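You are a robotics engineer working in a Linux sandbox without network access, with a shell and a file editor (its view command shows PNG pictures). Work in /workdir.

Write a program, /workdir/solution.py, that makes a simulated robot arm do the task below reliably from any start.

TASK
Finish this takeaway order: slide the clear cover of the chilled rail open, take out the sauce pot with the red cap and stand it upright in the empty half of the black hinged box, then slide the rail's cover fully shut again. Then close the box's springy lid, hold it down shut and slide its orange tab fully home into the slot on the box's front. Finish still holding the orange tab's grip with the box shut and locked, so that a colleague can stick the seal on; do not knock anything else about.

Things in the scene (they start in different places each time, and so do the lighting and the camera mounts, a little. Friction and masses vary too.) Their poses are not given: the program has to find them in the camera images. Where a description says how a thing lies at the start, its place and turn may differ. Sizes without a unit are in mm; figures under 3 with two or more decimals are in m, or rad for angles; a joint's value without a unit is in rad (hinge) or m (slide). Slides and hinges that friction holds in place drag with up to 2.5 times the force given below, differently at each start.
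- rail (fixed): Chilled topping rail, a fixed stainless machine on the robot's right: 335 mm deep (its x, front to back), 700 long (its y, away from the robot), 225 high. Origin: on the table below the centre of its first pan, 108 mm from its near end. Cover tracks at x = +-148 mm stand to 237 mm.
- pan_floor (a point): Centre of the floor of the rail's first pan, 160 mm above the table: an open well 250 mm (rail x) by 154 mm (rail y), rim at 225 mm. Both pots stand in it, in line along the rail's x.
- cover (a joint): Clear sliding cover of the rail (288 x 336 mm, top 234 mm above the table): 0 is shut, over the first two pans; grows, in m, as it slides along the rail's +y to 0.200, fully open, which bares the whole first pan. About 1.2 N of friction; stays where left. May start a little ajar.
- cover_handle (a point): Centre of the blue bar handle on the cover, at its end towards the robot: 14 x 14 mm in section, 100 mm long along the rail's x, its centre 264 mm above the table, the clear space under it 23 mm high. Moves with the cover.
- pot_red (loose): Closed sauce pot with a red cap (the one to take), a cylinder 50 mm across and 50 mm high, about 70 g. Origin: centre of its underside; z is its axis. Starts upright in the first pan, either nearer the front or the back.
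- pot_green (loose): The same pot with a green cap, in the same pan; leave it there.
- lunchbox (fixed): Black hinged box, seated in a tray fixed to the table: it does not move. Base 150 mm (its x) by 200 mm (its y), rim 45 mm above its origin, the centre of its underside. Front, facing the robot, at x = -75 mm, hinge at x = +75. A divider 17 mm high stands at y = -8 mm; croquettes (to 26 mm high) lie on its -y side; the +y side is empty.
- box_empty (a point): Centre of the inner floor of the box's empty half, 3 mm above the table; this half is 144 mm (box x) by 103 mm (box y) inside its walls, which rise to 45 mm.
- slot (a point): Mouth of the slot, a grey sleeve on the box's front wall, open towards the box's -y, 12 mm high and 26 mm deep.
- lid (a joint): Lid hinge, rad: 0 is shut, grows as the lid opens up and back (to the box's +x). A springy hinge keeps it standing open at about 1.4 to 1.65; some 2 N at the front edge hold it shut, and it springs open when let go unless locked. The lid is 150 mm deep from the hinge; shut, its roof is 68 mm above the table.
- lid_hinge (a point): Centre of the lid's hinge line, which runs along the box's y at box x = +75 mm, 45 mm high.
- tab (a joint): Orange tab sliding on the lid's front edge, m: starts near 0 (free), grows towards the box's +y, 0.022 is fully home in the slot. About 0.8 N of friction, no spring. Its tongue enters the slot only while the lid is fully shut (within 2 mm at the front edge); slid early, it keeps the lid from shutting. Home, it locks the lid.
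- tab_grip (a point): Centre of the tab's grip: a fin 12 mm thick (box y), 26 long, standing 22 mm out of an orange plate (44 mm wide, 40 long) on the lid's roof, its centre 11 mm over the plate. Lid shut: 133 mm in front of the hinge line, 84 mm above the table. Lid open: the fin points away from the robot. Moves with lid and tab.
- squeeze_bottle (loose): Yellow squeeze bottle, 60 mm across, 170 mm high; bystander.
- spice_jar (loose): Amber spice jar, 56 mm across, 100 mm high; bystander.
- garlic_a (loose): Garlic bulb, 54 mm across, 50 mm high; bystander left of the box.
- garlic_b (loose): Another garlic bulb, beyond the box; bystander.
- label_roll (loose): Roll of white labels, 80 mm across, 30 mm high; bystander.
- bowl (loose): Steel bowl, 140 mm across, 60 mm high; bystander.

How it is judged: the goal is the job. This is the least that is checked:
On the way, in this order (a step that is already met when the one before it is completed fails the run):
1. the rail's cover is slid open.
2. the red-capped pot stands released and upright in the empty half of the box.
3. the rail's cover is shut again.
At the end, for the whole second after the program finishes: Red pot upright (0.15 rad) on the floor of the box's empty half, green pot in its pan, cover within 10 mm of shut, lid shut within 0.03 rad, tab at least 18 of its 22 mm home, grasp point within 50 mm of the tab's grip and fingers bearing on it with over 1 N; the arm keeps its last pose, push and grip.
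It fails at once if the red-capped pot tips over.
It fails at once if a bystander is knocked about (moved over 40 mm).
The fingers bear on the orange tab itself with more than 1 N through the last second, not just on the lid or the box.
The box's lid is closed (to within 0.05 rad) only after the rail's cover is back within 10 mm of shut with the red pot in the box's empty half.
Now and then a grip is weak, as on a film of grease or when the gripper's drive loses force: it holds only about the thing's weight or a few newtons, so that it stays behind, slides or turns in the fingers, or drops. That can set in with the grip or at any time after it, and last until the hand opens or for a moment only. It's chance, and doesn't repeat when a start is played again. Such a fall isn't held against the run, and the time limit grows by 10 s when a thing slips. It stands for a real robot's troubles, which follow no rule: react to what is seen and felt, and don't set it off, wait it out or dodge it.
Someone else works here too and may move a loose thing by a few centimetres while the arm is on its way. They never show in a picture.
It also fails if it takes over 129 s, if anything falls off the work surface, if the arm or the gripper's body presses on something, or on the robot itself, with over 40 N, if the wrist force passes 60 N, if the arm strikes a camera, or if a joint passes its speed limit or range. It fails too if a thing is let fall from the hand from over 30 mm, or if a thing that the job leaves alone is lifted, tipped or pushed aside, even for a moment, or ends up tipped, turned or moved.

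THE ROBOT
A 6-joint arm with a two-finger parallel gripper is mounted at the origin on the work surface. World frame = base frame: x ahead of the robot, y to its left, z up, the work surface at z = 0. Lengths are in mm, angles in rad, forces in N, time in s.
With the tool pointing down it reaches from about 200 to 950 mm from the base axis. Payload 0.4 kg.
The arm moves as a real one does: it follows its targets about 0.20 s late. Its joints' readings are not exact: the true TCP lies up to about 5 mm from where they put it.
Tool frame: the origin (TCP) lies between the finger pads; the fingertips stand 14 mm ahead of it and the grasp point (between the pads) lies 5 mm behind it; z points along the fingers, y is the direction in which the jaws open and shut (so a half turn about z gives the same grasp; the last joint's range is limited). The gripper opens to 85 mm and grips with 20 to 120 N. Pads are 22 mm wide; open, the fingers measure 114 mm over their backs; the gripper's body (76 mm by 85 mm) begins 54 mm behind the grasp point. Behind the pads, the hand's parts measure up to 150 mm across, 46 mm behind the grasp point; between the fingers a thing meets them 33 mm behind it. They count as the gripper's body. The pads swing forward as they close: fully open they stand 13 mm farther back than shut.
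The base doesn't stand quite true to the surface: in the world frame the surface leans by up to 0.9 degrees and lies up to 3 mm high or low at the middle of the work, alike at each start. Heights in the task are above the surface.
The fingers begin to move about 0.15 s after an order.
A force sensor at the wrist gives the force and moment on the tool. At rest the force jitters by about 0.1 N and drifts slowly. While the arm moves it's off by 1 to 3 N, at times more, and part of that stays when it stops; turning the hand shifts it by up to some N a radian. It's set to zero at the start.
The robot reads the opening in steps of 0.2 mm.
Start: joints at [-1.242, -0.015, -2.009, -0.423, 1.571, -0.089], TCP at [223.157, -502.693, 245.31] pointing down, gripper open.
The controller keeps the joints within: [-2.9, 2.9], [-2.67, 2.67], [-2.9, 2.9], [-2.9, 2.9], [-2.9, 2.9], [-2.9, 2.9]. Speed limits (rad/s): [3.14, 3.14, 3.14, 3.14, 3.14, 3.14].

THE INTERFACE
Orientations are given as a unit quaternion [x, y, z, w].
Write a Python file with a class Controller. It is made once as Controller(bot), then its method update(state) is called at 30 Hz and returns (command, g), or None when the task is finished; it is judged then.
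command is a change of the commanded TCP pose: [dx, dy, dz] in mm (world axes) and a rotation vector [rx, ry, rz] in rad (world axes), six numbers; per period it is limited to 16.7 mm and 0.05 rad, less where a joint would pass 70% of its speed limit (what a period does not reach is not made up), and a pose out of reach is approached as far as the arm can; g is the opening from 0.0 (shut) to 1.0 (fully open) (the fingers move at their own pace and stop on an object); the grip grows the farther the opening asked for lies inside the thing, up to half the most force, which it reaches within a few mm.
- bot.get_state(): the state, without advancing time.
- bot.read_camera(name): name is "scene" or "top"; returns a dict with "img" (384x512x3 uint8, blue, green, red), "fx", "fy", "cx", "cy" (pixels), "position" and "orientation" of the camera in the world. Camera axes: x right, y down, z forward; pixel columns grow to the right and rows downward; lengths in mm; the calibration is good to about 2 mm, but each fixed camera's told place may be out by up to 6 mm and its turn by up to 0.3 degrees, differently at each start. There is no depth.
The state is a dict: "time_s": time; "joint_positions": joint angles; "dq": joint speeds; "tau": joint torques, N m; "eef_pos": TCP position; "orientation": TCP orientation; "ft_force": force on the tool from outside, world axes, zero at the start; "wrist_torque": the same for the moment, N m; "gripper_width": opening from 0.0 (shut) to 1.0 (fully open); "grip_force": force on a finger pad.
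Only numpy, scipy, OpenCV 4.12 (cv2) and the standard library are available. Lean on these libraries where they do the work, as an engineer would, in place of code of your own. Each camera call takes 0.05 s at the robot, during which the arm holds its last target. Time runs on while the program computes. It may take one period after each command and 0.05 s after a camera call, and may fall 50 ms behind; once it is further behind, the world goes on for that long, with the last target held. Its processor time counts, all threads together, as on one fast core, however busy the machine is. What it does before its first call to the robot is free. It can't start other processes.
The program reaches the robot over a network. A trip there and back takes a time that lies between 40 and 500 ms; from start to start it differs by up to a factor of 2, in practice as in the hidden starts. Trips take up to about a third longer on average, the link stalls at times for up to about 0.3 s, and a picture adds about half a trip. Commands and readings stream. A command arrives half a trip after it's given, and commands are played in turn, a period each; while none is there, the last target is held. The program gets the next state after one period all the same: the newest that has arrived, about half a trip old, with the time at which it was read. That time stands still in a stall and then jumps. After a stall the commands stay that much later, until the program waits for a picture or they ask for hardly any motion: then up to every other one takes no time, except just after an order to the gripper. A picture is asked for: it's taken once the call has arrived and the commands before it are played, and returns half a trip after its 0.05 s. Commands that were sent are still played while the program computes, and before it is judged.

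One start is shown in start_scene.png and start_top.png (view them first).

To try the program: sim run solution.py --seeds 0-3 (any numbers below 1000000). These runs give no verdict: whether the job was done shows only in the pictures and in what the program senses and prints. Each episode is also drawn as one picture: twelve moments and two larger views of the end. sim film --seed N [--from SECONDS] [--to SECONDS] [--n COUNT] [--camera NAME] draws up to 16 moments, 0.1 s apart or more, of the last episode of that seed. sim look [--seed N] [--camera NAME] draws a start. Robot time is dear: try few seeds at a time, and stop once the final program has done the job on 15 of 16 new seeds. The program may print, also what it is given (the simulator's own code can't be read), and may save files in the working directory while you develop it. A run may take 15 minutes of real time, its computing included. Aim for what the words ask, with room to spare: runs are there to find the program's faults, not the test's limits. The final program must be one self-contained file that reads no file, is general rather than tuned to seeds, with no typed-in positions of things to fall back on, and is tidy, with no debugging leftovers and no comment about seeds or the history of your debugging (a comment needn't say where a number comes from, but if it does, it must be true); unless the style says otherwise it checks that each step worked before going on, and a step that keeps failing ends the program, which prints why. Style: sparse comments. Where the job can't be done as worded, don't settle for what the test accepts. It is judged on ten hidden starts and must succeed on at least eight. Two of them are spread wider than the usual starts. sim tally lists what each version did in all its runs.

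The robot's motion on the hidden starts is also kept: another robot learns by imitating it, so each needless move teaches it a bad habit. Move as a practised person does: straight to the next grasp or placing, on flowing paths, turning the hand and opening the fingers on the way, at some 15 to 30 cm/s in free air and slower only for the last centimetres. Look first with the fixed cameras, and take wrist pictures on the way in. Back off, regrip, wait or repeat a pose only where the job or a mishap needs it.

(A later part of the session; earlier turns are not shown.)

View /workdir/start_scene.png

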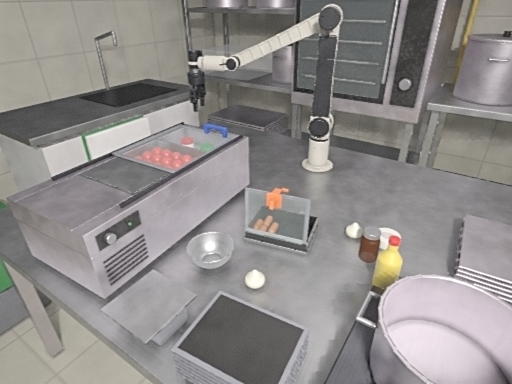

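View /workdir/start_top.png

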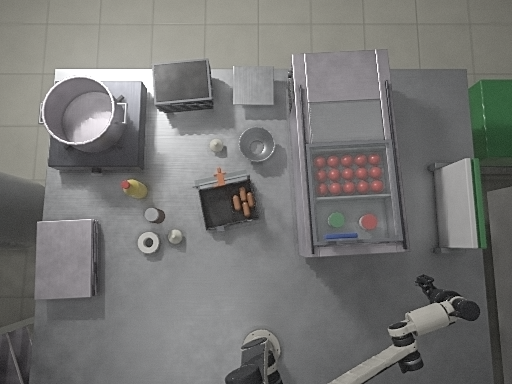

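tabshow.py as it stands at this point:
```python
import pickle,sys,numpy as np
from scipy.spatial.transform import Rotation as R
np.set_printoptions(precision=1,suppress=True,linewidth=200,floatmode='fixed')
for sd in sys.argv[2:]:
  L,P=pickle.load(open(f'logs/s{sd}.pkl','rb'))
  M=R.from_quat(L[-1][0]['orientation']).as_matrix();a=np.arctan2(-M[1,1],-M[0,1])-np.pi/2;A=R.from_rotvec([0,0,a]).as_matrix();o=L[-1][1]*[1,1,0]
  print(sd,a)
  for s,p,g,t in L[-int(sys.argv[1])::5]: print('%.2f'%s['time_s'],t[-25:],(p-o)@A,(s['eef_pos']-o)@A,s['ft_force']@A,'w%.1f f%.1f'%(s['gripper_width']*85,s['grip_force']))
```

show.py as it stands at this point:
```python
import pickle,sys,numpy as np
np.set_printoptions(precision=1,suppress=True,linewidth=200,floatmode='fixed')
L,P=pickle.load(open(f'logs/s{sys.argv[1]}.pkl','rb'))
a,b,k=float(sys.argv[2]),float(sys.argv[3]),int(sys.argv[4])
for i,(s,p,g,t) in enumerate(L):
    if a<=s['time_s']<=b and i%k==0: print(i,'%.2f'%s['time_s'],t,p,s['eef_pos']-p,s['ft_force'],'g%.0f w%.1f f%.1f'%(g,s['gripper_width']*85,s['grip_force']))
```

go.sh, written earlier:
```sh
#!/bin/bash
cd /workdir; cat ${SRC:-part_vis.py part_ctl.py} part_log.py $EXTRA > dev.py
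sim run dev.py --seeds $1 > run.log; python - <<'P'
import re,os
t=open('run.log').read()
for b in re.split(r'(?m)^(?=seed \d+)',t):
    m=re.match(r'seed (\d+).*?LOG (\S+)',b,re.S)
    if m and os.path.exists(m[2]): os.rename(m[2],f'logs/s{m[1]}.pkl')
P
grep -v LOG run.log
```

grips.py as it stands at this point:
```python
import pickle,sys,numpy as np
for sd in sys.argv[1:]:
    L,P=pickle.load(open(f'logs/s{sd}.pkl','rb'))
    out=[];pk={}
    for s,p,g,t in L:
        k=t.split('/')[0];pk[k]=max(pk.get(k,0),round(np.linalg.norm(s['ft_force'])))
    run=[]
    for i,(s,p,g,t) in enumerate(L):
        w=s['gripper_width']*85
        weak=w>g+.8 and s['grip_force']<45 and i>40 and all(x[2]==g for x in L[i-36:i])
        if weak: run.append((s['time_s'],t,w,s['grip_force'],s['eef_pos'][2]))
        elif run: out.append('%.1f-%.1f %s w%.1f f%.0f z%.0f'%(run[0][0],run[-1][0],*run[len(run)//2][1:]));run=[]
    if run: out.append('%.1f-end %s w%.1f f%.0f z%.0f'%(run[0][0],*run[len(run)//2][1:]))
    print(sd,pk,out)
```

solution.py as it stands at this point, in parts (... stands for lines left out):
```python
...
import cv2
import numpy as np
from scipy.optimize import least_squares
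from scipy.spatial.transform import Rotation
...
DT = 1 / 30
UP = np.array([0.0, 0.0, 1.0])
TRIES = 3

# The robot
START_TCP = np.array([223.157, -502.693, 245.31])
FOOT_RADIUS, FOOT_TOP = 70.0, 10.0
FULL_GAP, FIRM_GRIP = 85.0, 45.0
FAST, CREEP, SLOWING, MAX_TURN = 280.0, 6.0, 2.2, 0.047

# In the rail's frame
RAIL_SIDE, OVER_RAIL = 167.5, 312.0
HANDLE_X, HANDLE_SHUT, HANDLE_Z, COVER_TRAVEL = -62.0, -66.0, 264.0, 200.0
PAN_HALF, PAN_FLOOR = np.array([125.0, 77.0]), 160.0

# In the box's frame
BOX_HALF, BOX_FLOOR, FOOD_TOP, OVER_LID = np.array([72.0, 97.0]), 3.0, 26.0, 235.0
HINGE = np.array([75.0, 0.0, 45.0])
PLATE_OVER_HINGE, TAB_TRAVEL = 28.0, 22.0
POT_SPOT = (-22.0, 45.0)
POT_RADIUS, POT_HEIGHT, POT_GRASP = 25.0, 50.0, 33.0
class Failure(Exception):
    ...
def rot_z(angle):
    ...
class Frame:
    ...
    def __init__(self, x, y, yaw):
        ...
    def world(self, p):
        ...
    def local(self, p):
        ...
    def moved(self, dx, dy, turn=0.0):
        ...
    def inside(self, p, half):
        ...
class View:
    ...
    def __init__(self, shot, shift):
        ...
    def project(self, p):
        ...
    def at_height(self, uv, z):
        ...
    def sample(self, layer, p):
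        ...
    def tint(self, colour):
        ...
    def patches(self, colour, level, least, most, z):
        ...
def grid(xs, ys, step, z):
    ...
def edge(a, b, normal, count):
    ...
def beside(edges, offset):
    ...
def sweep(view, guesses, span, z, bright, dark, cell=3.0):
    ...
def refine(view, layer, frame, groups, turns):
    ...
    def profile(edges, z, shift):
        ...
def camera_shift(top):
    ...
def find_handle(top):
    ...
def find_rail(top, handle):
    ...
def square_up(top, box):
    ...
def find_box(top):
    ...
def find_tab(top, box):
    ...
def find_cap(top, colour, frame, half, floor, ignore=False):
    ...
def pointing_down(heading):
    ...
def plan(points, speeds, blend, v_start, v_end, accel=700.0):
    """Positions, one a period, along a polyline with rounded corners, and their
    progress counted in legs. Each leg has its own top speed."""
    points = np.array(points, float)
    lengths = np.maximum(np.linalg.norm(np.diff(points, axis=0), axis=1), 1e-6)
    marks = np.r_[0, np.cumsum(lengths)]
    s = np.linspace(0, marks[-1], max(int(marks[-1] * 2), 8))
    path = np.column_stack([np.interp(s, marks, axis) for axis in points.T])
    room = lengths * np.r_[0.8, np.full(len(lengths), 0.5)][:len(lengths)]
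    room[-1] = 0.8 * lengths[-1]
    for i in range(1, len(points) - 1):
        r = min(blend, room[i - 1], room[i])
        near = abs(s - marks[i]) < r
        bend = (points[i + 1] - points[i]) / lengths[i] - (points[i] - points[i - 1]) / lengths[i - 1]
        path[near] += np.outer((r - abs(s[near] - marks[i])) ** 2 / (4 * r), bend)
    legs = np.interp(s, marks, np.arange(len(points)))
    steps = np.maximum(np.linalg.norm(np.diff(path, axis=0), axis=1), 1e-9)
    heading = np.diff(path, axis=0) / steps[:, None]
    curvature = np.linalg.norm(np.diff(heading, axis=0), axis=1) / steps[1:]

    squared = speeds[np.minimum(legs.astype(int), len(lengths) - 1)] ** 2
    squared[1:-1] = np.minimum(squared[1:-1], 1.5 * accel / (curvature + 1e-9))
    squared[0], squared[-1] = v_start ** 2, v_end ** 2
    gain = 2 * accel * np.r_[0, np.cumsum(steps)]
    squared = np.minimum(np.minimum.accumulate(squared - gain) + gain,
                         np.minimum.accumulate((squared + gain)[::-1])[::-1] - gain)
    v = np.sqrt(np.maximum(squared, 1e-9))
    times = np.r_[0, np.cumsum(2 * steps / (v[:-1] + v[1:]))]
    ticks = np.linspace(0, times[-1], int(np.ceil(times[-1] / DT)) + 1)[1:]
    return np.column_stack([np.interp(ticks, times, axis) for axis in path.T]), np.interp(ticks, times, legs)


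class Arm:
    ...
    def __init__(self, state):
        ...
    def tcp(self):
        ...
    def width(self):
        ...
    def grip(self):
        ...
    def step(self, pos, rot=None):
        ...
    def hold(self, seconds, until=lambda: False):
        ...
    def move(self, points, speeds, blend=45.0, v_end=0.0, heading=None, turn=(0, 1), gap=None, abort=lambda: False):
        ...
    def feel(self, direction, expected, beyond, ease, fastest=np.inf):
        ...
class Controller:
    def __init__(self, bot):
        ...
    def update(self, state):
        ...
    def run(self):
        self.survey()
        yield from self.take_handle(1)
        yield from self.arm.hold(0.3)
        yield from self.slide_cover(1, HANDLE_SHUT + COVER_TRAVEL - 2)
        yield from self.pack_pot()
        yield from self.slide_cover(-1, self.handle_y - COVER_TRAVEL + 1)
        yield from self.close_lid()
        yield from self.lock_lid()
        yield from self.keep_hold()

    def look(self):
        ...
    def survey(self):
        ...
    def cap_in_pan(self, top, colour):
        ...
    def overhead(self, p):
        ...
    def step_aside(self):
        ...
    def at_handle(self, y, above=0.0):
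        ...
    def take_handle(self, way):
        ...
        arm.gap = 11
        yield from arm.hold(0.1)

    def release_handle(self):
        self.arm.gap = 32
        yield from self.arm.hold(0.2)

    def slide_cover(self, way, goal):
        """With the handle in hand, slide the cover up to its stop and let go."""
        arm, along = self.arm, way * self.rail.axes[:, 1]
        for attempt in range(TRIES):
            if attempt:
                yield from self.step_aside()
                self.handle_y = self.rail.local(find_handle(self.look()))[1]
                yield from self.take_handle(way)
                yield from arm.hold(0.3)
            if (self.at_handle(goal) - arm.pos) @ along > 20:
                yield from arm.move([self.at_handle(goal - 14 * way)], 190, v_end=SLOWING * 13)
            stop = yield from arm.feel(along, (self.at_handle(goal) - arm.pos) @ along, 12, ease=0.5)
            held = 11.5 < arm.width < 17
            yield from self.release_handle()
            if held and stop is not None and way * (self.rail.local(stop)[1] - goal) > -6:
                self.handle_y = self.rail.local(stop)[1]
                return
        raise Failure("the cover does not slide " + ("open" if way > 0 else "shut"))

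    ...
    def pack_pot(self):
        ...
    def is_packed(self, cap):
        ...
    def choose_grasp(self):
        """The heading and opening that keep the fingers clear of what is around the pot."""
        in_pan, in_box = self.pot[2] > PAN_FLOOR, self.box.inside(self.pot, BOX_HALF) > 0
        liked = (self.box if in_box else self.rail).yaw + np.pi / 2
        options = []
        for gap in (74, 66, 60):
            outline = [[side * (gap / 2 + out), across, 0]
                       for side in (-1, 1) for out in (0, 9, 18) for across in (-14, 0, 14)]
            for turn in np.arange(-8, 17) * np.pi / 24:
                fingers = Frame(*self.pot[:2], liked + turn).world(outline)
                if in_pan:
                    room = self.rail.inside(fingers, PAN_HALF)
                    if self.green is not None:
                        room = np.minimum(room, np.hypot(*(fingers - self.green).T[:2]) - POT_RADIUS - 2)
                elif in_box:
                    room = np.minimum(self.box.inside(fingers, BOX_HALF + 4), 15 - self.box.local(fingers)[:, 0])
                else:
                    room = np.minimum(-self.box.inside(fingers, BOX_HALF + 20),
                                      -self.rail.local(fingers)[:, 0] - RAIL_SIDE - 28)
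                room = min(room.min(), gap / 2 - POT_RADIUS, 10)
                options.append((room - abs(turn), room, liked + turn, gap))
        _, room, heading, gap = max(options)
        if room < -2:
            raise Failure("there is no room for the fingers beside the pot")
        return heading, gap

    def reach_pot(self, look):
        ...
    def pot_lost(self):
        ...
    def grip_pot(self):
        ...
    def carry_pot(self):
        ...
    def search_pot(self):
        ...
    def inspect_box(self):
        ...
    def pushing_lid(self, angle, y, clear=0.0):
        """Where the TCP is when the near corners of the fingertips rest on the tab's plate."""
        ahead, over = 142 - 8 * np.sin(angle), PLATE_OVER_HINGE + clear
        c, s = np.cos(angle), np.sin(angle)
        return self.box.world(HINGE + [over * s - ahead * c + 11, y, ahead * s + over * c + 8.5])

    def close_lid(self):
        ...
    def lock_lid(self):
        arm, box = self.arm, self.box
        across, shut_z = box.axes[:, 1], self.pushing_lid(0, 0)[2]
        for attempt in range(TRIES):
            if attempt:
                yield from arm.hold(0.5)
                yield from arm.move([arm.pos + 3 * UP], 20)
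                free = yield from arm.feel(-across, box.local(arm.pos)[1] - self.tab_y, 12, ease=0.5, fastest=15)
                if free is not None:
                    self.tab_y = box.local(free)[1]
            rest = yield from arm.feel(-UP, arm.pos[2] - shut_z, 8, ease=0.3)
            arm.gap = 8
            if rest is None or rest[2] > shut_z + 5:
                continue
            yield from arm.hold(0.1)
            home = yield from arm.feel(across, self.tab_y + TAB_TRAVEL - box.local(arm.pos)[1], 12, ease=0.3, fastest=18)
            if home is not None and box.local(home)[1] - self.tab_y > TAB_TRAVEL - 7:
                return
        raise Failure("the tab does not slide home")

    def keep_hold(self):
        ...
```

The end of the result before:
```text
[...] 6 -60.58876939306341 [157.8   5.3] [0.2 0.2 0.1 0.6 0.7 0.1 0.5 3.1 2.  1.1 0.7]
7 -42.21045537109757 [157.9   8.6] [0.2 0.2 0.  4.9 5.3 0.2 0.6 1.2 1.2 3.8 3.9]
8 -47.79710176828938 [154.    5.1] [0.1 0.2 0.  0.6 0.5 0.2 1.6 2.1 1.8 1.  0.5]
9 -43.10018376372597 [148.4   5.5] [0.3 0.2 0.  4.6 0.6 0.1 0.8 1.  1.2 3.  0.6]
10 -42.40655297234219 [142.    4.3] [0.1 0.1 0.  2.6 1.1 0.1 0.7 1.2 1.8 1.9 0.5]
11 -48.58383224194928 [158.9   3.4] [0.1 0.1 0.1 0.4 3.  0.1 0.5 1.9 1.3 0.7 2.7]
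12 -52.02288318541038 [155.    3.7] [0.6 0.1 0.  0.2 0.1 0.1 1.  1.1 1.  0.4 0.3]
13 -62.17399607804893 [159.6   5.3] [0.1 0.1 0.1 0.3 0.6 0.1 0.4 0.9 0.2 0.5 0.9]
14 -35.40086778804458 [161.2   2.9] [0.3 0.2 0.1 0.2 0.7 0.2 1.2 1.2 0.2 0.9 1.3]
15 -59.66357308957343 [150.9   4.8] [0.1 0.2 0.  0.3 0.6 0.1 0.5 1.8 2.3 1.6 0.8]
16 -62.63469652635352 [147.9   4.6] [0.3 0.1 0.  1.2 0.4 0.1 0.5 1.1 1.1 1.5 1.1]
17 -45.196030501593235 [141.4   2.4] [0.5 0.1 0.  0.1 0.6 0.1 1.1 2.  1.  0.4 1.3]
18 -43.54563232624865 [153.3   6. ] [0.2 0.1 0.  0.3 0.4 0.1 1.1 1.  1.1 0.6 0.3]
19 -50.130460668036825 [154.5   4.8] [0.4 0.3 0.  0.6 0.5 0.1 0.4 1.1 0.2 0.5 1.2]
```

```bash
cd /workdir; export SRC=solution.py EXTRA=part_dbg.py; ./go.sh 10 ; ./go.sh 12-18; python grips.py 10 12 13 14 15 16 17 18
```

```text
seed 10: ran (36.18 s, 0.63 s of it while the program computed)
  peaks (forces smoothed over 0.04 s; joint_speed as a share of its limit): {'wrist_N': 32.74, 'joint_speed': 0.42}
  printed:
      rail [ 419.7  -396.02] -0.05 box [568.81 157.28] -0.21 h -42
      feel [ 1.  -0.1  0. ] late 3.7 w12.4 f61 t4.2+2.6
      grasp [ 52.   9. 210.] -0.0 74
      grasp [ 52.   9. 210.] -0.0 74
      feel [-0. -0. -1.] late -0.9 w48.0 f64 t14.6+2.1
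      inspect True (np.float64(1.42), np.float64(6.7))
      feel [-1.   0.1 -0. ] late 0.9 w12.4 f58 t22.2+1.9
      feel [-0. -0. -1.] late 0.5 w32.0 f4 t28.9+2.1
      feel [0.2 1.  0. ] late 0.3 w10.6 f64 t31.0+3.1
      DONE [-16.28  -6.76  18.22] w10.6 f66
seed 10 drawn, picture: /workdir/pics/film_34_10.png
1 run
seed 12: ran (40.95 s, 0.34 s of it while the program computed)
  peaks (forces smoothed over 0.04 s; joint_speed as a share of its limit): {'wrist_N': 34.07, 'joint_speed': 0.38}
  printed:
      rail [ 491.36 -309.39] -0.0 box [504.48 154.52] -0.0 h -52
      feel [ 1. -0.  0.] late 5.5 w12.4 f60 t4.3+2.7
      grasp [-50.  -7. 210.] -0.0 74
      grasp [-51.  -7. 210.] -0.0 74
      grasp [-51.  -7. 210.] -0.0 74
      grasp [-51. -13. 210.] 0.65 74
      feel [-0. -0. -1.] late 0.3 w48.0 f64 t18.6+2.2
      inspect True (np.float64(1.55), np.float64(6.0))
      feel [-1.  0. -0.] late 0.8 w12.6 f59 t26.1+2.0
      feel [-0. -0. -1.] late 1.4 w32.0 f6 t32.6+2.3
      feel [0. 1. 0.] late 1.3 w10.6 f65 t35.0+3.8
      DONE [-10.81 -11.85  18.27] w10.6 f66
seed 13: ran (36.87 s, 0.32 s of it while the program computed)
  peaks (forces smoothed over 0.04 s; joint_speed as a share of its limit): {'wrist_N': 37.64, 'joint_speed': 0.3}
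  printed:
      rail [ 450.92 -293.37] -0.05 box [448.15 180.85] 0.0 h -62
      feel [ 1. -0.  0.] late 3.5 w12.4 f60 t4.2+2.3
      grasp [ 61.  10. 210.] -0.0 74
      grasp [ 61.  10. 210.] -0.0 74
      feel [-0. -0. -1.] late 0.9 w48.0 f64 t14.2+2.6
      inspect True (np.float64(1.6), np.float64(7.8))
      feel [-1.  0. -0.] late 0.9 w12.4 f59 t22.2+2.2
      feel [-0. -0. -1.] late 2.2 w32.0 f6 t28.9+2.7
      feel [-0.  1.  0.] late -0.0 w10.6 f65 t31.7+3.0
      DONE [-15.2  -13.45  22.61] w10.6 f66
seed 14: ran (35.16 s, 0.31 s of it while the program computed)
  peaks (forces smoothed over 0.04 s; joint_speed as a share of its limit): {'wrist_N': 36.34, 'joint_speed': 0.31}
  printed:
      rail [ 435.79 -406.71] 0.08 box [506.34  19.78] 0.04 h -35
      feel [1.  0.1 0. ] late 3.4 w12.4 f61 t3.8+2.4
      grasp [ 47.   6. 210.] -0.0 74
      grasp [ 47.   6. 210.] -0.0 74
      feel [-0. -0. -1.] late -0.2 w48.0 f63 t13.4+2.2
      inspect True (np.float64(1.61), np.float64(3.0))
      feel [-1.  -0.1 -0. ] late 0.8 w12.4 f58 t20.8+2.1
      feel [-0. -0. -1.] late 0.7 w32.0 f4 t27.4+2.2
      feel [-0.  1.  0.] late 0.9 w10.6 f62 t29.7+3.3
      DONE [  9.2  -10.37  -0.98] w10.6 f62
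seed 15: ran (39.23 s, 0.33 s of it while the program computed)
  peaks (forces smoothed over 0.04 s; joint_speed as a share of its limit): {'wrist_N': 28.68, 'joint_speed': 0.39}
  printed:
      rail [ 429.22 -357.82] -0.08 box [461.2  136.54] -0.07 h -60
      feel [ 1.  -0.1  0. ] late 0.8 w12.4 f61 t4.1+1.8
      grasp [-56. -11. 210.] -0.0 74
      grasp [-57. -11. 210.] -0.0 74
      grasp [-57. -11. 210.] -0.0 74
      grasp [-58. -13. 210.] 0.65 74
      feel [-0. -0. -1.] late 0.3 w48.0 f64 t17.6+2.2
      inspect True (np.float64(1.51), np.float64(5.1))
      feel [-1.   0.1 -0. ] late 0.8 w12.4 f59 t25.1+2.0
      feel [-0. -0. -1.] late 1.7 w32.0 f5 t31.6+2.2
      feel [0.1 1.  0. ] late -0.4 w10.6 f64 t33.9+3.3
      DONE [-12.92 -11.77  18.84] w10.6 f66
seed 16: ran (34.58 s, 0.3 s of it while the program computed)
  peaks (forces smoothed over 0.04 s; joint_speed as a share of its limit): {'wrist_N': 31.14, 'joint_speed': 0.3}
  printed:
      rail [ 449.72 -278.16] -0.03 box [576.8  182.45] 0.1 h -63
      feel [ 1. -0.  0.] late 2.0 w12.4 f61 t4.1+2.0
      grasp [ 47.   5. 210.] -0.0 74
      grasp [ 47.   5. 210.] -0.0 74
      feel [-0. -0. -1.] late -0.6 w48.0 f63 t13.6+2.1
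      inspect True (np.float64(1.48), np.float64(6.8))
      feel [-1.  0. -0.] late 0.8 w12.4 f59 t20.8+2.0
      feel [-0. -0. -1.] late 0.4 w32.0 f4 t27.4+2.0
      feel [-0.1  1.   0. ] late 1.4 w10.6 f64 t29.4+3.1
      DONE [-1.96 -5.59 11.26] w10.6 f65
seed 17: ran (35.81 s, 0.14 s of it while the program computed)
  peaks (forces smoothed over 0.04 s; joint_speed as a share of its limit): {'wrist_N': 27.21, 'joint_speed': 0.37}
  printed:
      rail [ 506.31 -448.2 ] -0.02 box [519.23 139.85] 0.04 h -45
      feel [ 1. -0.  0.] late 5.3 w12.4 f60 t3.8+2.7
      grasp [-63.  -3. 210.] -0.0 74
      grasp [-63.  -3. 210.] -0.0 74
      feel [-0. -0. -1.] late 0.6 w48.1 f64 t13.7+2.3
      inspect True (np.float64(1.41), np.float64(4.8))
      feel [-1.  0. -0.] late 0.9 w12.6 f59 t21.7+1.9
      feel [-0. -0. -1.] late 1.0 w32.0 f5 t28.3+2.2
      feel [-0.  1.  0.] late 1.6 w10.6 f64 t30.6+3.2
      DONE [-7.52 -9.33 13.35] w10.6 f65
seed 18: ran (36.81 s, 0.1 s of it while the program computed)
  peaks (forces smoothed over 0.04 s; joint_speed as a share of its limit): {'wrist_N': 39.78, 'joint_speed': 0.33}
  printed:
      rail [ 443.57 -342.1 ] -0.07 box [539.52 226.05] 0.14 h -44
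      feel [ 1.  -0.1  0. ] late 7.1 w12.4 f60 t4.0+3.1
      grasp [-50.   2. 210.] -0.0 74
      grasp [-50.   2. 210.] -0.0 74
      feel [-0. -0. -1.] late -0.2 w48.0 f64 t14.6+2.3
      inspect True (np.float64(1.53), np.float64(10.2))
      feel [-1.   0.1 -0. ] late 0.8 w12.4 f59 t22.6+2.1
      feel [-0. -0. -1.] late 0.9 w32.0 f4 t29.6+2.2
      feel [-0.1  1.   0. ] late -0.8 w10.6 f64 t31.8+2.9
      DONE [ -6.97 -13.11  13.31] w10.6 f65
seed 12 drawn, picture: /workdir/pics/film_41_12.png
seed 13 drawn, picture: /workdir/pics/film_41_13.png
seed 14 drawn, picture: /workdir/pics/film_41_14.png
seed 15 drawn, picture: /workdir/pics/film_41_15.png
seed 16 drawn, picture: /workdir/pics/film_41_16.png
seed 17 drawn, picture: /workdir/pics/film_41_17.png
seed 18 drawn, picture: /workdir/pics/film_41_18.png
7 run
10 {'run': 33, '': 25} []
12 {'run': 35, '': 24} ['11.3-11.6 run/pack_pot/carry_pot/move w49.5 f2 z206']
13 {'run': 38, '': 30} []
14 {'run': 37, '': 14} []
15 {'run': 30, '': 26} ['10.1-10.4 run/pack_pot/carry_pot/move w49.4 f6 z204']
16 {'run': 32, '': 13} []
17 {'run': 28, '': 18} []
18 {'run': 40, '': 20} []
```

```bash
cd /workdir; python tabshow.py 150 18 14; python show.py 12 9.5 15 4 | cut -c1-150
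```

View /workdir/pics/film_41_14.png

```text
18 0.14079399260055436
30.21 run/lock_lid/_f/feel [  0.0 -24.1  85.4] [  1.9 -24.7  96.6] [ 1.5 -1.1  1.4] w32.0 f0.7
30.39 run/lock_lid/_f/feel [  0.0 -24.1  84.4] [  0.3 -24.6  91.0] [-0.2 -1.4  1.7] w32.0 f0.9
30.52 run/lock_lid/_f/feel [  0.0 -24.1  83.4] [ -0.3 -24.6  88.3] [-2.0 -2.6  2.0] w32.0 f1.1
30.71 run/lock_lid/_f/feel [  0.0 -24.1  82.4] [ -0.4 -24.3  86.1] [-1.8 -2.1  2.4] w32.0 f1.1
30.89 run/lock_lid/_f/feel [  0.0 -24.1  81.4] [ -0.2 -24.2  85.0] [-1.9 -2.7  2.7] w32.0 f1.1
31.04 run/lock_lid/_f/feel [  0.0 -24.1  80.4] [ -0.1 -24.1  84.1] [-2.5 -2.2  2.4] w32.0 f1.2
31.19 run/lock_lid/_f/feel [  0.0 -24.1  79.4] [ -0.1 -24.0  83.2] [-2.3 -2.5  2.8] w32.0 f1.2
31.38 run/lock_lid/_f/feel [  0.0 -24.1  78.4] [ -0.2 -24.0  82.1] [-2.8 -2.3  2.7] w32.0 f1.3
31.52 run/lock_lid/_f/feel [  0.0 -24.1  77.4] [ -0.1 -23.9  81.3] [-2.8 -1.8  2.9] w32.0 f1.3
31.72 run/lock_lid/hold [  0.0 -24.1  80.9] [ -0.0 -23.8  80.5] [-7.0 -3.0  8.0] w32.0 f4.0
31.90 run/lock_lid/_f/feel [  0.0 -22.3  80.9] [ -0.1 -21.9  80.2] [-8.0 -2.1 11.0] w32.0 f5.2
31.93 run/lock_lid/_f/feel [  0.0 -19.3  80.9] [ -0.1 -21.8  80.2] [-9.3 -2.5 11.5] w32.0 f5.7
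32.22 run/lock_lid/_f/feel [  0.0 -16.3  80.9] [ -0.1 -20.7  79.8] [-12.7  -2.7  16.2] w32.0 f8.1
32.38 run/lock_lid/_f/feel [  0.0 -13.3  80.9] [  0.3 -19.7  81.2] [-3.6  2.0 10.9] w16.6 f17.5
32.57 run/lock_lid/_f/feel [  0.0 -10.3  80.9] [  0.2 -19.3  81.4] [-3.0 -0.9  9.2] w10.6 f63.0
32.73 run/lock_lid/_f/feel [ 0.0 -7.3 80.9] [  0.3 -19.1  81.4] [-3.9 -2.5  9.1] w10.6 f63.1
32.89 run/lock_lid/_f/feel [ 0.0 -5.0 80.9] [  0.3 -16.8  81.6] [-2.5 -2.9  6.9] w10.6 f62.6
33.06 run/lock_lid/_f/feel [ 0.0 -3.4 80.9] [  0.2 -13.9  81.5] [-2.2 -3.0  7.3] w10.6 f62.6
33.23 run/lock_lid/_f/feel [ 0.0 -2.3 80.9] [  0.2 -10.9  81.6] [-2.2 -2.8  7.0] w10.6 f62.6
33.38 run/lock_lid/_f/feel [ 0.0 -1.3 80.9] [ 0.2 -8.2 81.5] [-2.1 -2.9  7.3] w10.6 f62.6
33.55 run/lock_lid/_f/feel [ 0.0 -0.3 80.9] [ 0.2 -5.8 81.5] [-1.9 -2.8  6.7] w10.6 f62.7
33.73 run/lock_lid/_f/feel [-0.0  0.7 80.9] [ 0.2 -4.0 81.5] [-2.1 -2.6  6.8] w10.6 f62.7
33.89 run/lock_lid/_f/feel [-0.0  1.7 80.9] [ 0.2 -2.8 81.5] [-2.5 -2.6  7.4] w10.6 f62.7
34.06 run/lock_lid/_f/feel [-0.0  2.7 80.9] [ 0.2 -1.8 81.5] [-2.3 -2.8  7.0] w10.6 f62.7
34.22 run/lock_lid/_f/feel [-0.0  3.7 80.9] [ 0.1 -0.8 81.5] [-2.0 -2.9  7.1] w10.6 f62.7
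34.40 run/lock_lid/_f/feel [-0.0  4.7 80.9] [ 0.2 -0.1 81.4] [-3.0 -4.5  8.1] w10.6 f62.9
34.57 run/lock_lid/_f/feel [-0.0  5.7 80.9] [ 0.2  0.2 81.4] [-4.2 -6.0  9.2] w10.6 f63.2
34.73 run/keep_hold/hold [ 0.0  0.0 80.9] [ 0.2  0.4 81.3] [-5.8 -7.9 10.5] w10.6 f63.6
34.88 run/keep_hold/hold [ 0.0  0.0 80.9] [ 0.2  0.6 81.2] [-7.0 -9.3 11.6] w10.6 f63.9
35.00 run/keep_hold/hold [ 0.0  0.0 80.9] [ 0.2  0.7 81.2] [ -7.7 -10.4  12.2] w10.6 f64.4
14 0.03399630228134698
28.59 run/lock_lid/_f/feel [  0.2 -25.7  82.4] [ -0.3 -25.4  86.8] [-2.0  0.1  2.1] w32.0 f1.1
28.77 run/lock_lid/_f/feel [  0.2 -25.7  81.4] [ -0.0 -25.4  85.5] [-1.9  0.5  2.3] w32.0 f1.1
28.93 run/lock_lid/_f/feel [  0.2 -25.7  80.4] [  0.1 -25.5  84.4] [-1.8  0.5  2.2] w32.0 f1.2
29.10 run/lock_lid/_f/feel [  0.2 -25.7  79.4] [  0.2 -25.6  83.5] [-2.1  0.7  2.4] w32.0 f1.2
29.26 run/lock_lid/_f/feel [  0.2 -25.7  78.4] [  0.2 -25.6  82.6] [-1.9  0.4  2.5] w32.0 f1.2
29.43 run/lock_lid/_f/feel [  0.2 -25.7  77.4] [  0.3 -25.7  81.6] [-1.9  0.5  2.2] w32.0 f1.3
29.58 run/lock_lid/_f/feel [  0.2 -25.7  81.1] [  0.3 -25.7  80.8] [-5.8  0.5  7.6] w32.0 f3.7
29.75 run/lock_lid/_f/feel [  0.2 -24.5  81.1] [  0.3 -25.7  80.3] [-11.7   0.9  14.5] w32.0 f7.2
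29.92 run/lock_lid/_f/feel [  0.2 -21.5  81.1] [  0.3 -25.7  79.7] [-17.6   1.1  21.1] w32.0 f10.7
30.08 run/lock_lid/_f/feel [  0.2 -18.5  81.1] [  0.3 -25.8  79.2] [-23.1   1.6  27.8] w32.0 f14.1
30.23 run/lock_lid/_f/feel [  0.1 -15.5  81.1] [  0.2 -25.7  79.8] [-16.2   0.9  20.0] w32.0 f10.2
30.43 run/lock_lid/_f/feel [  0.1 -12.5  81.1] [  1.8 -23.1  81.6] [-1.8  5.9 10.9] w10.6 f62.7
30.59 run/lock_lid/_f/feel [ 0.1 -9.5 81.1] [  1.8 -22.4  81.7] [ 1.0 -0.2  8.1] w10.6 f62.7
30.76 run/lock_lid/_f/feel [ 0.1 -7.0 81.1] [  1.8 -22.1  81.8] [ 1.9 -0.7  7.1] w10.6 f63.1
30.93 run/lock_lid/_f/feel [ 0.0 -5.3 81.1] [  1.8 -20.3  81.8] [ 2.1 -1.6  6.7] w10.6 f62.9
31.09 run/lock_lid/_f/feel [ 0.0 -4.1 81.1] [  1.7 -17.4  81.8] [ 1.8 -2.3  6.6] w10.6 f62.8
31.26 run/lock_lid/_f/feel [ 0.0 -3.1 81.1] [  1.6 -14.5  81.8] [ 1.6 -1.2  6.0] w10.6 f62.6
31.43 run/lock_lid/_f/feel [ 0.0 -2.1 81.1] [  1.6 -11.9  81.9] [ 2.3 -1.4  5.4] w10.6 f62.5
31.59 run/lock_lid/_f/feel [ 0.0 -1.1 81.1] [  1.6 -10.1  81.9] [ 2.4 -1.3  5.3] w10.6 f62.6
31.73 run/lock_lid/_f/feel [ 0.0 -0.1 81.1] [ 1.5 -8.8 81.9] [ 3.6 -1.5  5.0] w10.6 f62.6
31.93 run/lock_lid/_f/feel [-0.0  0.9 81.1] [ 1.4 -5.4 81.9] [ 5.4 -1.6  4.5] w10.6 f63.2
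32.10 run/lock_lid/_f/feel [-0.0  1.9 81.1] [ 1.4 -3.8 81.9] [ 5.5 -1.8  4.4] w10.6 f63.0
32.27 run/lock_lid/_f/feel [-0.0  2.9 81.1] [ 1.4 -2.6 82.0] [ 5.9 -1.8  3.3] w10.6 f62.8
32.42 run/lock_lid/_f/feel [-0.0  3.9 81.1] [ 1.4 -1.6 82.0] [ 6.3 -1.4  3.2] w10.6 f62.7
32.58 run/lock_lid/_f/feel [-0.0  4.9 81.1] [ 1.4 -0.7 82.0] [ 6.4 -1.4  2.7] w10.6 f62.6
32.75 run/lock_lid/_f/feel [-0.1  5.9 81.1] [ 1.3 -0.1 82.0] [ 7.0 -3.1  1.8] w10.6 f62.4
32.93 run/lock_lid/_f/feel [-0.1  6.9 81.1] [ 1.3  0.2 82.1] [ 7.6 -5.3  1.1] w10.6 f62.1
33.08 run/keep_hold/hold [ 0.0  0.0 81.1] [ 1.4  0.4 82.1] [ 8.1 -6.3  0.8] w10.6 f62.0
33.25 run/keep_hold/hold [ 0.0  0.0 81.1] [ 1.4  0.6 82.2] [ 8.4 -8.2 -0.0] w10.6 f61.9
33.42 run/keep_hold/hold [ 0.0  0.0 81.1] [ 1.4  0.8 82.2] [ 8.7 -9.7 -0.6] w10.6 f61.8
248 9.55 run/pack_pot/reach_pot/move [ 484.4 -258.4  235.6] [ 0.5 -0.4 43.2] [-0.1 -0.2  0.5] g74 w74.1 f0.0
252 9.68 run/pack_pot/reach_pot/move [ 484.4 -258.4  222.3] [ 0.7 -0.2 51.8] [-0.1  0.1  0.8] g74 w74.1 f0.0
256 9.77 run/pack_pot/reach_pot/move [ 484.4 -258.4  209.1] [ 0.7  0.2 56.7] [-0.1  0.1 -0.4] g74 w74.1 f0.0
260 9.94 run/pack_pot/reach_pot/move [ 484.4 -258.4  196.5] [ 0.5  0.7 50.3] [-0.4  0.3  0.5] g74 w74.1 f0.0
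264 10.07 run/pack_pot/grip_pot/hold [ 484.4 -258.4  193.0] [ 0.4  0.4 40.3] [-0.2 -0.0  0.4] g36 w74.1 f0.0
268 10.22 run/pack_pot/grip_pot/hold [ 484.4 -258.4  193.0] [ 0.2  0.1 26.4] [-0.1  0.1 -0.8] g36 w74.1 f0.0
272 10.34 run/pack_pot/grip_pot/hold [ 484.4 -258.4  193.0] [ 0.1 -0.0 14.5] [ 0.1  0.3 -0.1] g36 w74.1 f0.0
276 10.48 run/pack_pot/grip_pot/hold [ 484.4 -258.4  193.0] [-0.2  0.1  4.7] [-0.4  0.3 -0.1] g36 w74.1 f0.0
280 10.62 run/pack_pot/grip_pot/hold [ 484.4 -258.4  193.0] [-0.0 -0.1  1.5] [-0.4  0.3 -0.1] g36 w61.2 f0.0
284 10.76 run/pack_pot/carry_pot/move [ 484.4 -258.4  194.5] [ 0.6 -0.7  0.0] [ 0.5 -0.9  2.2] g36 w48.0 f63.0
288 10.88 run/pack_pot/carry_pot/move [ 484.4 -258.4  206.9] [  0.6  -0.7 -12.4] [-1.5  0.1  2.6] g36 w48.0 f63.5
292 10.97 run/pack_pot/carry_pot/move [ 484.4 -258.4  230.9] [  0.5  -0.6 -36.7] [-0.0  0.2  1.9] g36 w49.1 f24.4
296 11.14 run/pack_pot/carry_pot/move [ 484.4 -258.2  257.4] [ -0.2  -0.1 -64.7] [0.3 0.0 0.8] g36 w49.5 f4.4
300 11.28 run/pack_pot/carry_pot/move [ 484.6 -252.6  283.2] [ -2.5  -4.3 -89.5] [-0.9  0.6 -1.8] g36 w49.5 f4.0
304 11.40 run/pack_pot/carry_pot/move [ 485.1 -234.8  302.9] [ -2.1 -22.8 -96.8] [-1.4  1.8 -1.5] g36 w49.5 f2.3
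308 11.56 run/pack_pot/carry_pot/move [ 486.0 -205.1  310.6] [ -2.1 -53.0 -80.2] [-0.7  0.2  0.7] g36 w37.0 f0.0
312 11.65 run/pack_pot/carry_pot/move [ 486.3 -194.1  312.3] [ -2.3 -64.0 -65.2] [ 0.2 -0.5  0.6] g36 w36.0 f0.0
316 11.82 run/pack_pot/carry_pot/move [ 486.4 -191.5  312.7] [ -3.4 -61.9 -34.9] [-1.0 -0.2 -0.7] g36 w36.0 f0.0
320 11.95 run/pack_pot/reach_pot/move [ 486.3 -195.4  312.7] [ -2.5 -40.3 -16.3] [-0.9 -0.1  0.7] g74 w36.0 f0.0
324 12.08 run/pack_pot/reach_pot/move [ 485.8 -211.5  312.5] [ 0.6 -0.0 -5.3] [-0.7  0.0  0.2] g74 w36.0 f0.0
328 12.22 run/pack_pot/reach_pot/move [ 485.0 -237.9  311.8] [ 2.7 39.4  1.0] [-0.7  0.1 -0.3] g74 w36.0 f0.0
332 12.34 run/pack_pot/reach_pot/move [ 484.6 -254.7  301.2] [ 2.7 60.6 12.1] [-0.1  0.7 -0.2] g74 w36.0 f0.0
336 12.45 run/pack_pot/reach_pot/move [ 484.4 -258.4  284.1] [ 2.1 62.8 29.1] [-0.4  1.1  0.3] g74 w49.2 f0.0
340 12.62 run/pack_pot/reach_pot/move [ 484.4 -258.4  278.0] [ 0.3 46.0 33.0] [-0.7  1.5  0.2] g74 w72.8 f0.0
344 13.23 run/pack_pot/reach_pot/move [ 483.5 -258.4  273.5] [ 1.1 -0.1  6.4] [-0.3 -0.0  0.0] g74 w74.1 f0.0
348 13.38 run/pack_pot/reach_pot/move [ 482.4 -258.4  268.6] [ 2.6  0.6 10.2] [-0.6  0.4 -0.0] g74 w74.1 f0.0
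352 13.54 run/pack_pot/reach_pot/move [ 481.4 -258.4  263.6] [ 3.6  0.7 14.6] [-0.7 -0.1  0.3] g74 w74.1 f0.0
356 13.67 run/pack_pot/reach_pot/move [ 480.4 -258.4  258.7] [ 4.2  0.8 17.6] [-0.8 -0.2 -0.2] g74 w74.1 f0.0
360 13.78 run/pack_pot/reach_pot/move [ 479.7 -258.4  253.7] [ 4.5  1.2 19.8] [-0.5 -0.3  0.2] g74 w74.1 f0.0
364 13.92 run/pack_pot/reach_pot/move [ 479.0 -258.4  248.0] [ 4.5  1.8 21.1] [-0.4  0.7  1.4] g74 w74.1 f0.0
368 14.05 run/pack_pot/reach_pot/move [ 478.4 -258.4  235.5] [ 4.1  1.7 28.9] [ 1.0 -0.2  1.0] g74 w74.1 f0.0
372 14.18 run/pack_pot/reach_pot/move [ 478.4 -258.4  222.3] [ 3.1  1.7 37.2] [ 0.5 -0.0 -0.1] g74 w74.1 f0.0
376 14.32 run/pack_pot/reach_pot/move [ 478.4 -258.4  209.0] [ 2.4  1.7 45.4] [-1.4 -0.5  0.6] g74 w74.1 f0.0
380 14.46 run/pack_pot/reach_pot/move [ 478.4 -258.4  196.5] [ 1.8  1.5 50.6] [0.3 0.4 0.0] g74 w74.1 f0.0
384 14.60 run/pack_pot/grip_pot/hold [ 478.4 -258.4  193.0] [ 0.9  1.0 42.0] [-0.1  0.2  0.5] g36 w74.1 f0.0
388 14.73 run/pack_pot/grip_pot/hold [ 478.4 -258.4  193.0] [ 0.5  0.5 29.2] [0.1 0.5 0.2] g36 w74.1 f0.0
392 14.84 run/pack_pot/grip_pot/hold [ 478.4 -258.4  193.0] [ 0.2  0.2 18.6] [-0.3  0.0  0.6] g36 w74.1 f0.0
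396 15.00 run/pack_pot/grip_pot/hold [ 478.4 -258.4  193.0] [-0.2  0.1  5.8] [-0.6 -0.4 -0.8] g36 w74.1 f0.0
```

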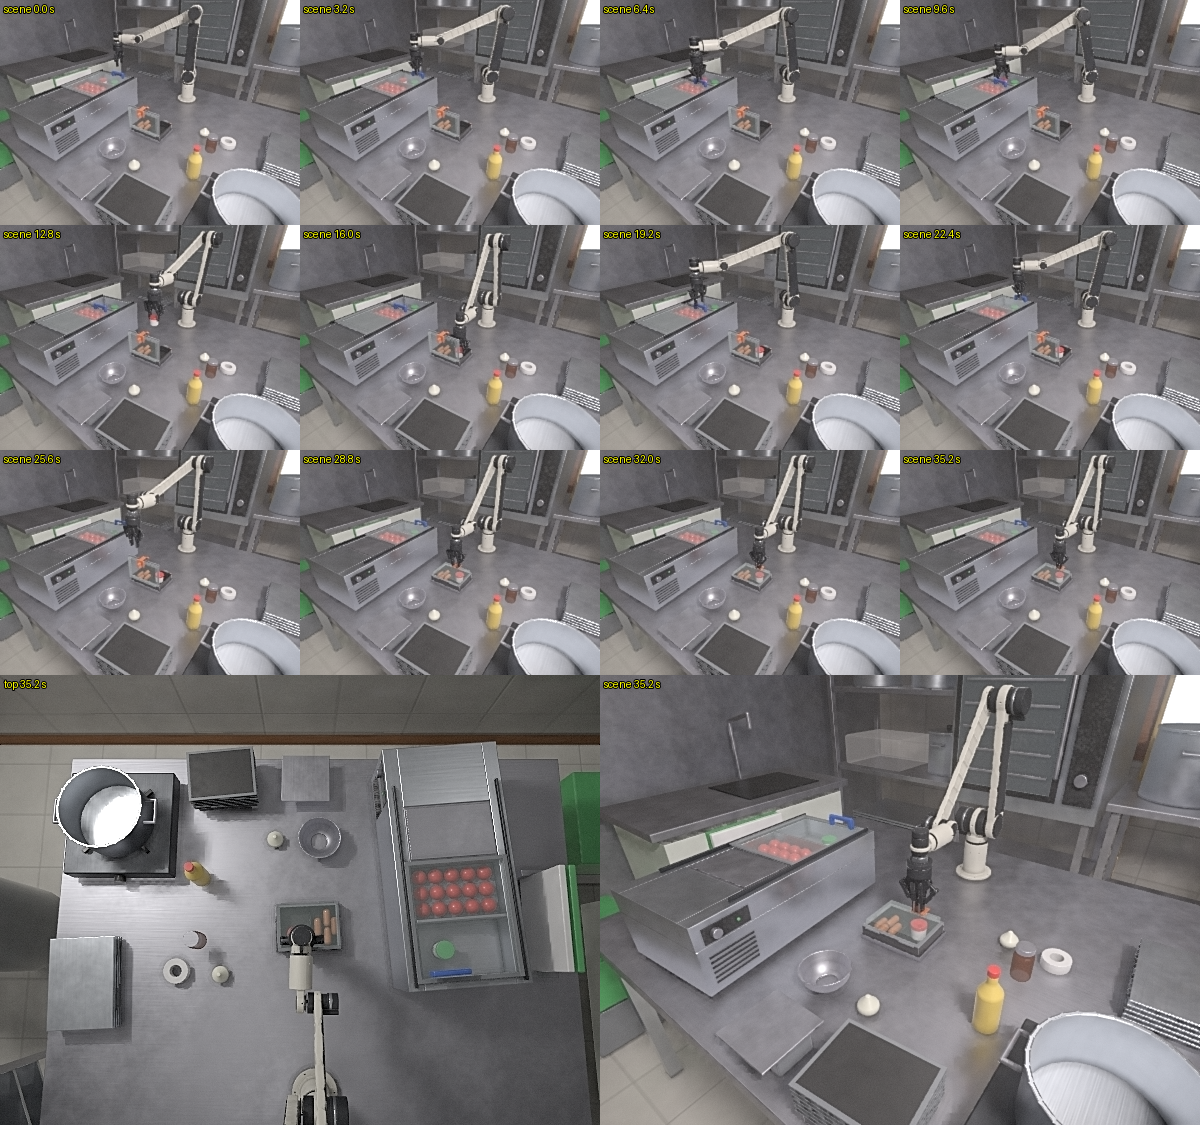

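```bash
cd /workdir; sed -i "s/k=t.split('\/')\[0\]/k='\/'.join(t.replace('run\/','').replace('_f\/','').split('\/')[:-1])/" grips.py; python grips.py 10 12 13 14 15 16 17 18
cat > moved.py <<'E'
import pickle,sys,cv2,numpy as np
T=[]
for sd in sys.argv[1:]:
    L,P=pickle.load(open(f'logs/s{sd}.pkl','rb'));P=[d['img'] for n,i,d in P if n=='top']
    a=np.clip(128+2*(P[-1].astype(int)-P[0]),0,255).astype(np.uint8)[90:290,100:440].copy();cv2.putText(a,sd,(3,15),0,.6,(0,255,255),1);T.append(a)
while len(T)%5:T.append(T[0]*0)
cv2.imwrite('a.png',np.vstack([np.hstack(T[i:i+5]) for i in range(0,len(T),5)]))
E
python moved.py $(seq 0 18)
```

View /workdir/a.png

```text
10 {'take_handle': 6, '': 25, 'slide_cover': 16, 'slide_cover/release_handle': 25, 'pack_pot/reach_pot': 33, 'pack_pot/grip_pot': 3, 'pack_pot/carry_pot': 11, 'pack_pot/take_handle': 13, 'close_lid': 29, 'lock_lid': 22, 'keep_hold': 26} []
12 {'take_handle': 4, '': 24, 'slide_cover': 17, 'slide_cover/release_handle': 25, 'pack_pot/reach_pot': 35, 'pack_pot/grip_pot': 22, 'pack_pot/carry_pot': 12, 'pack_pot/take_handle': 14, 'close_lid': 25, 'lock_lid': 33, 'keep_hold': 24} ['11.3-11.6 run/pack_pot/carry_pot/move w49.5 f2 z206']
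13 {'take_handle': 5, '': 30, 'slide_cover': 17, 'slide_cover/release_handle': 25, 'pack_pot/reach_pot': 34, 'pack_pot/grip_pot': 2, 'pack_pot/carry_pot': 13, 'pack_pot/take_handle': 15, 'close_lid': 37, 'lock_lid': 38, 'keep_hold': 30} []
14 {'take_handle': 3, '': 14, 'slide_cover': 16, 'slide_cover/release_handle': 23, 'pack_pot/reach_pot': 29, 'pack_pot/grip_pot': 18, 'pack_pot/carry_pot': 12, 'pack_pot/take_handle': 13, 'close_lid': 26, 'lock_lid': 37, 'keep_hold': 14} []
15 {'take_handle': 3, '': 26, 'slide_cover': 17, 'slide_cover/release_handle': 25, 'pack_pot/reach_pot': 29, 'pack_pot/grip_pot': 22, 'pack_pot/carry_pot': 14, 'pack_pot/take_handle': 15, 'close_lid': 24, 'lock_lid': 30, 'keep_hold': 26} ['10.1-10.4 run/pack_pot/carry_pot/move w49.4 f6 z204']
16 {'take_handle': 4, '': 13, 'slide_cover': 17, 'slide_cover/release_handle': 26, 'pack_pot/reach_pot': 32, 'pack_pot/grip_pot': 2, 'pack_pot/carry_pot': 10, 'pack_pot/take_handle': 12, 'close_lid': 24, 'lock_lid': 17, 'keep_hold': 13} []
17 {'take_handle': 4, '': 18, 'slide_cover': 14, 'slide_cover/release_handle': 20, 'pack_pot/reach_pot': 28, 'pack_pot/grip_pot': 2, 'pack_pot/carry_pot': 11, 'pack_pot/take_handle': 12, 'close_lid': 24, 'lock_lid': 25, 'keep_hold': 17} []
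18 {'take_handle': 5, '': 20, 'slide_cover': 17, 'slide_cover/release_handle': 23, 'pack_pot/reach_pot': 40, 'pack_pot/grip_pot': 1, 'pack_pot/carry_pot': 12, 'pack_pot/take_handle': 14, 'close_lid': 29, 'lock_lid': 22, 'keep_hold': 20} []
```

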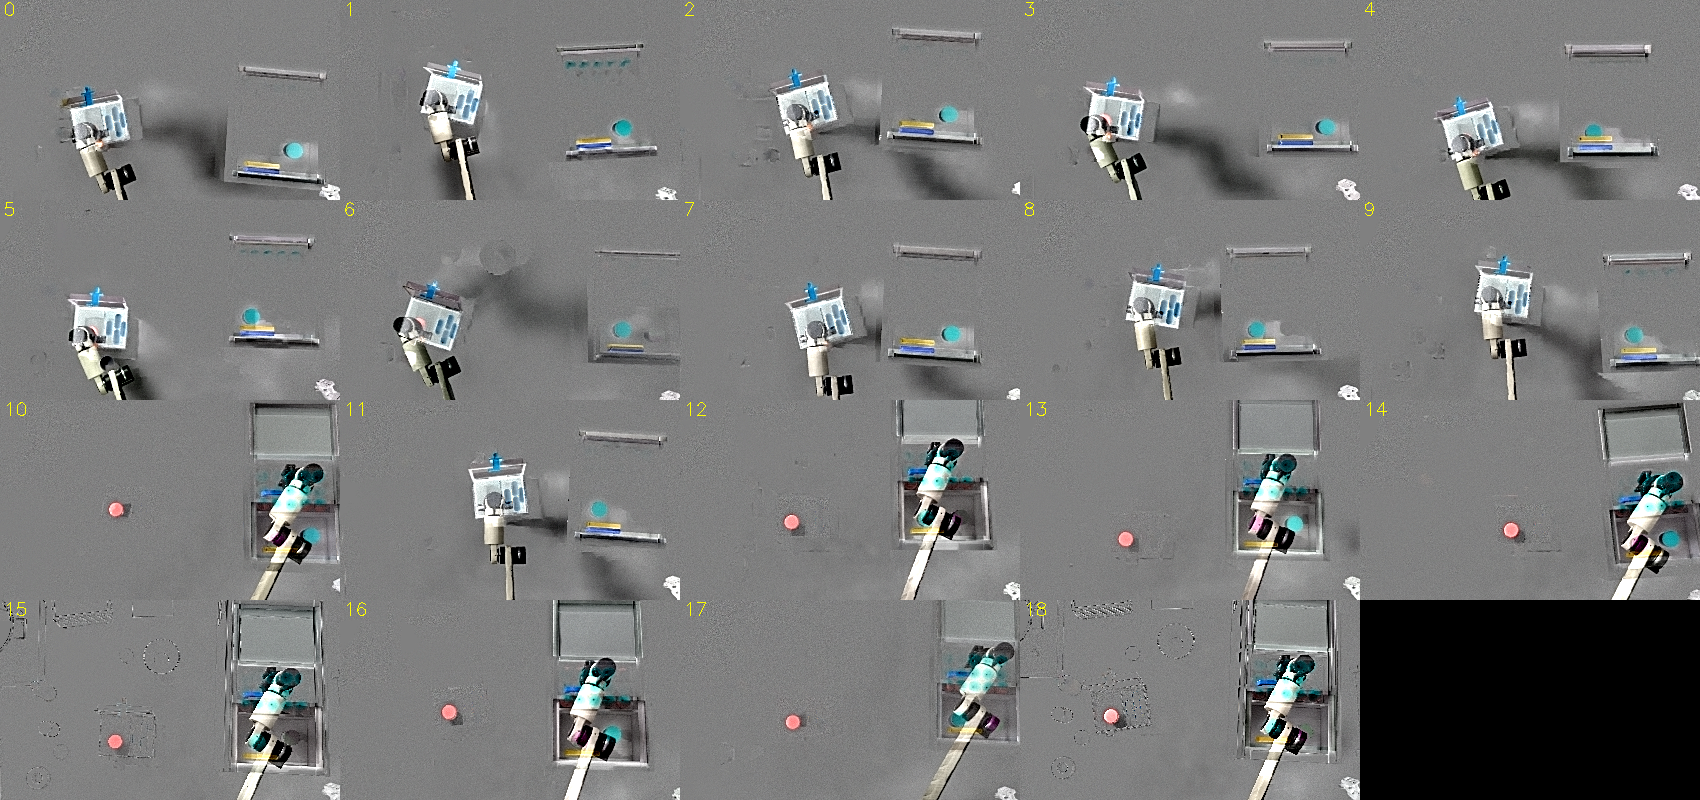

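```bash
cd /workdir; python - <<'E'
s=open('solution.py').read()
def rep(a,b):
    global s
    assert s.count(a)==1,a
    s=s.replace(a,b)
rep("280.0, 6.0, 2.2, 0.047","280.0, 4.2, 2.2, 0.047")
rep("-62.0, -66.0, 264.0","-62.0, -65.0, 264.0")
rep("self.slide_cover(1, HANDLE_SHUT + COVER_TRAVEL - 2)","self.slide_cover(1, HANDLE_SHUT + COVER_TRAVEL, doubt=12)")
rep("self.slide_cover(-1, self.handle_y - COVER_TRAVEL + 1)","self.slide_cover(-1, self.handle_y - COVER_TRAVEL, doubt=3)")
rep("def slide_cover(self, way, goal):","def slide_cover(self, way, goal, doubt):")
rep("@ along, 12, ease=0.5)\n            held","@ along, doubt + 3 * attempt, ease=0.5)\n            held")
rep("for gap in (74, 66, 60):","for gap in (73, 65, 58):")
rep("gap / 2 - POT_RADIUS, 10)","gap / 2 - POT_RADIUS, 9)")
rep("room - abs(turn), room","room - 3 * abs(turn), room")
rep("if room < -2:","if room < -6:")
rep("over * c + 8.5]","over * c + 7.8]")
rep("""            home = yield from arm.feel(across, self.tab_y + TAB_TRAVEL - box.local(arm.pos)[1], 12, ease=0.3, fastest=18)
""","""            travel = self.tab_y + TAB_TRAVEL + 3 - box.local(arm.pos)[1]
            home = yield from arm.feel(across, travel, 10, ease=0.3, fastest=18)
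""")
rep("""    room = lengths * np.r_[0.8, np.full(len(lengths), 0.5)][:len(lengths)]
    room[-1] = 0.8 * lengths[-1]
""","""    room = 0.5 * lengths
    room[[0, -1]] = 0.8 * lengths[[0, -1]]
""")
open('solution.py','w').write(s)
E
cat part_dbg.py > inj1.py; cat >> inj1.py <<'E'

# faults: wrong first pot guess, handle let go mid-slide, pot left on the table, tab dragged early
_n = {}
def once(k):
    _n[k] = _n.get(k, 0) + 1; return _n[k] == 1
def _off(s, r): s.pot = s.pot + s.rail.axes @ [-np.sign(s.rail.local(s.pot)[0]) * 20, 22, 0]
_wrap('survey', _off)
_carry = _Base.carry_pot
def _c(s):
    if not once('carry'): return (yield from _carry(s))
    a = s.arm; p = (s.rail.world([-167, 0, 0]) + s.box.world([-30, -100, 0])) / 2 + 33 * UP
    yield from a.move([s.overhead(a.pos), np.r_[p[:2], 312], p + 15 * UP], 250, v_end=30)
    yield from a.feel(-UP, 15, 5, 0.5); a.gap = 70; yield from a.hold(.4)
    yield from a.move([a.pos + 200 * UP, s.box.world([-35, 0, 235])], 250); a.gap = 36
    yield from a.hold(.7); print('  INJ table'); return False
_Base.carry_pot = _c
_step = Arm.step
def _s(s, pos, rot=None):
    c, g = _step(s, pos, rot)
    if s.gap == 11 and c[0] < -3: _n['slip'] = _n.get('slip', 0) + (_n.get('slip', 0) >= 0)
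    if _n.get('slip', 0) > 12:
        if s.gap == 11: g = 0.7
        else: _n['slip'] = -1; print('  INJ handle')
    return c, g
Arm.step = _s
_close = _Base.close_lid
def _cl(s):
    yield from _close(s)
    s.arm.velocity = np.zeros(3)
    yield from s.arm.move([s.arm.pos + 10 * UP + 20 * s.box.axes[:, 1]], 30); s.arm.gap = 8
    yield from s.arm.move([s.arm.pos - 9 * s.box.axes[:, 1]], 30); s.arm.gap = 32
    yield from s.arm.move([s.arm.pos - 8 * UP], 30); print('  INJ tab')
_Base.close_lid = _cl
E
export SRC=solution.py EXTRA=inj1.py; ./go.sh 19; python grips.py 19
```

```text
seed 19: ran (58.11 s, 0.66 s of it while the program computed)
  peaks (forces smoothed over 0.04 s; joint_speed as a share of its limit): {'wrist_N': 47.07, 'joint_speed': 0.48}
  printed:
      rail [ 485.45 -372.83] -0.07 box [573.78  65.31] -0.04 h -50
      feel [ 1.  -0.1  0. ] late 2.6 w12.4 f60 t4.2+2.8
      grasp [-42.  27. 210.] 1.05 73
      grasp [-62.   5. 210.] -0.0 73
      feel [-0. -0. -1.] late -1.5 w48.1 f63 t14.1+2.0
      INJ table
      grasp [-253.66   15.11   50.  ] -0.0 73
      feel [-0. -0. -1.] late -0.4 w48.1 f63 t27.2+2.4
      inspect True (np.float64(1.55), np.float64(5.8))
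      feel [-1.   0.1 -0. ] late None w59.5 f1 t34.8+3.2
      INJ handle
      feel [-1.   0.1 -0. ] late -0.0 w12.4 f59 t41.4+1.2
      INJ tab
      feel [-0. -0. -1.] late -11.2 w32.0 f12 t48.5+0.8
      feel [-0. -1. -0.] late 2.8 w10.7 f61 t50.1+2.9
      feel [-0. -0. -1.] late -12.6 w10.7 f62 t53.0+0.8
      feel [-0. -1. -0.] late 0.4 w10.7 f63 t54.6+1.2
      feel [-0. -0. -1.] late -12.6 w10.7 f62 t55.8+0.7
    Stopped: the tab does not slide home
seed 19 drawn, picture: /workdir/pics/film_42_19.png
1 run
19 {'take_handle': 4, '': 10, 'slide_cover': 14, 'slide_cover/release_handle': 19, 'pack_pot/reach_pot': 25, 'pack_pot/grip_pot': 15, 'pack_pot/_c': 13, 'pack_pot/search_pot': 1, 'pack_pot/_c/carry_pot': 9, 'pack_pot/take_handle': 10, 'slide_cover/step_aside': 5, 'slide_cover/take_handle': 5, '_cl/close_lid': 14, '_cl': 6, 'lock_lid': 49} ['34.7-37.9 run/slide_cover/_f/feel w59.5 f1 z265']
```

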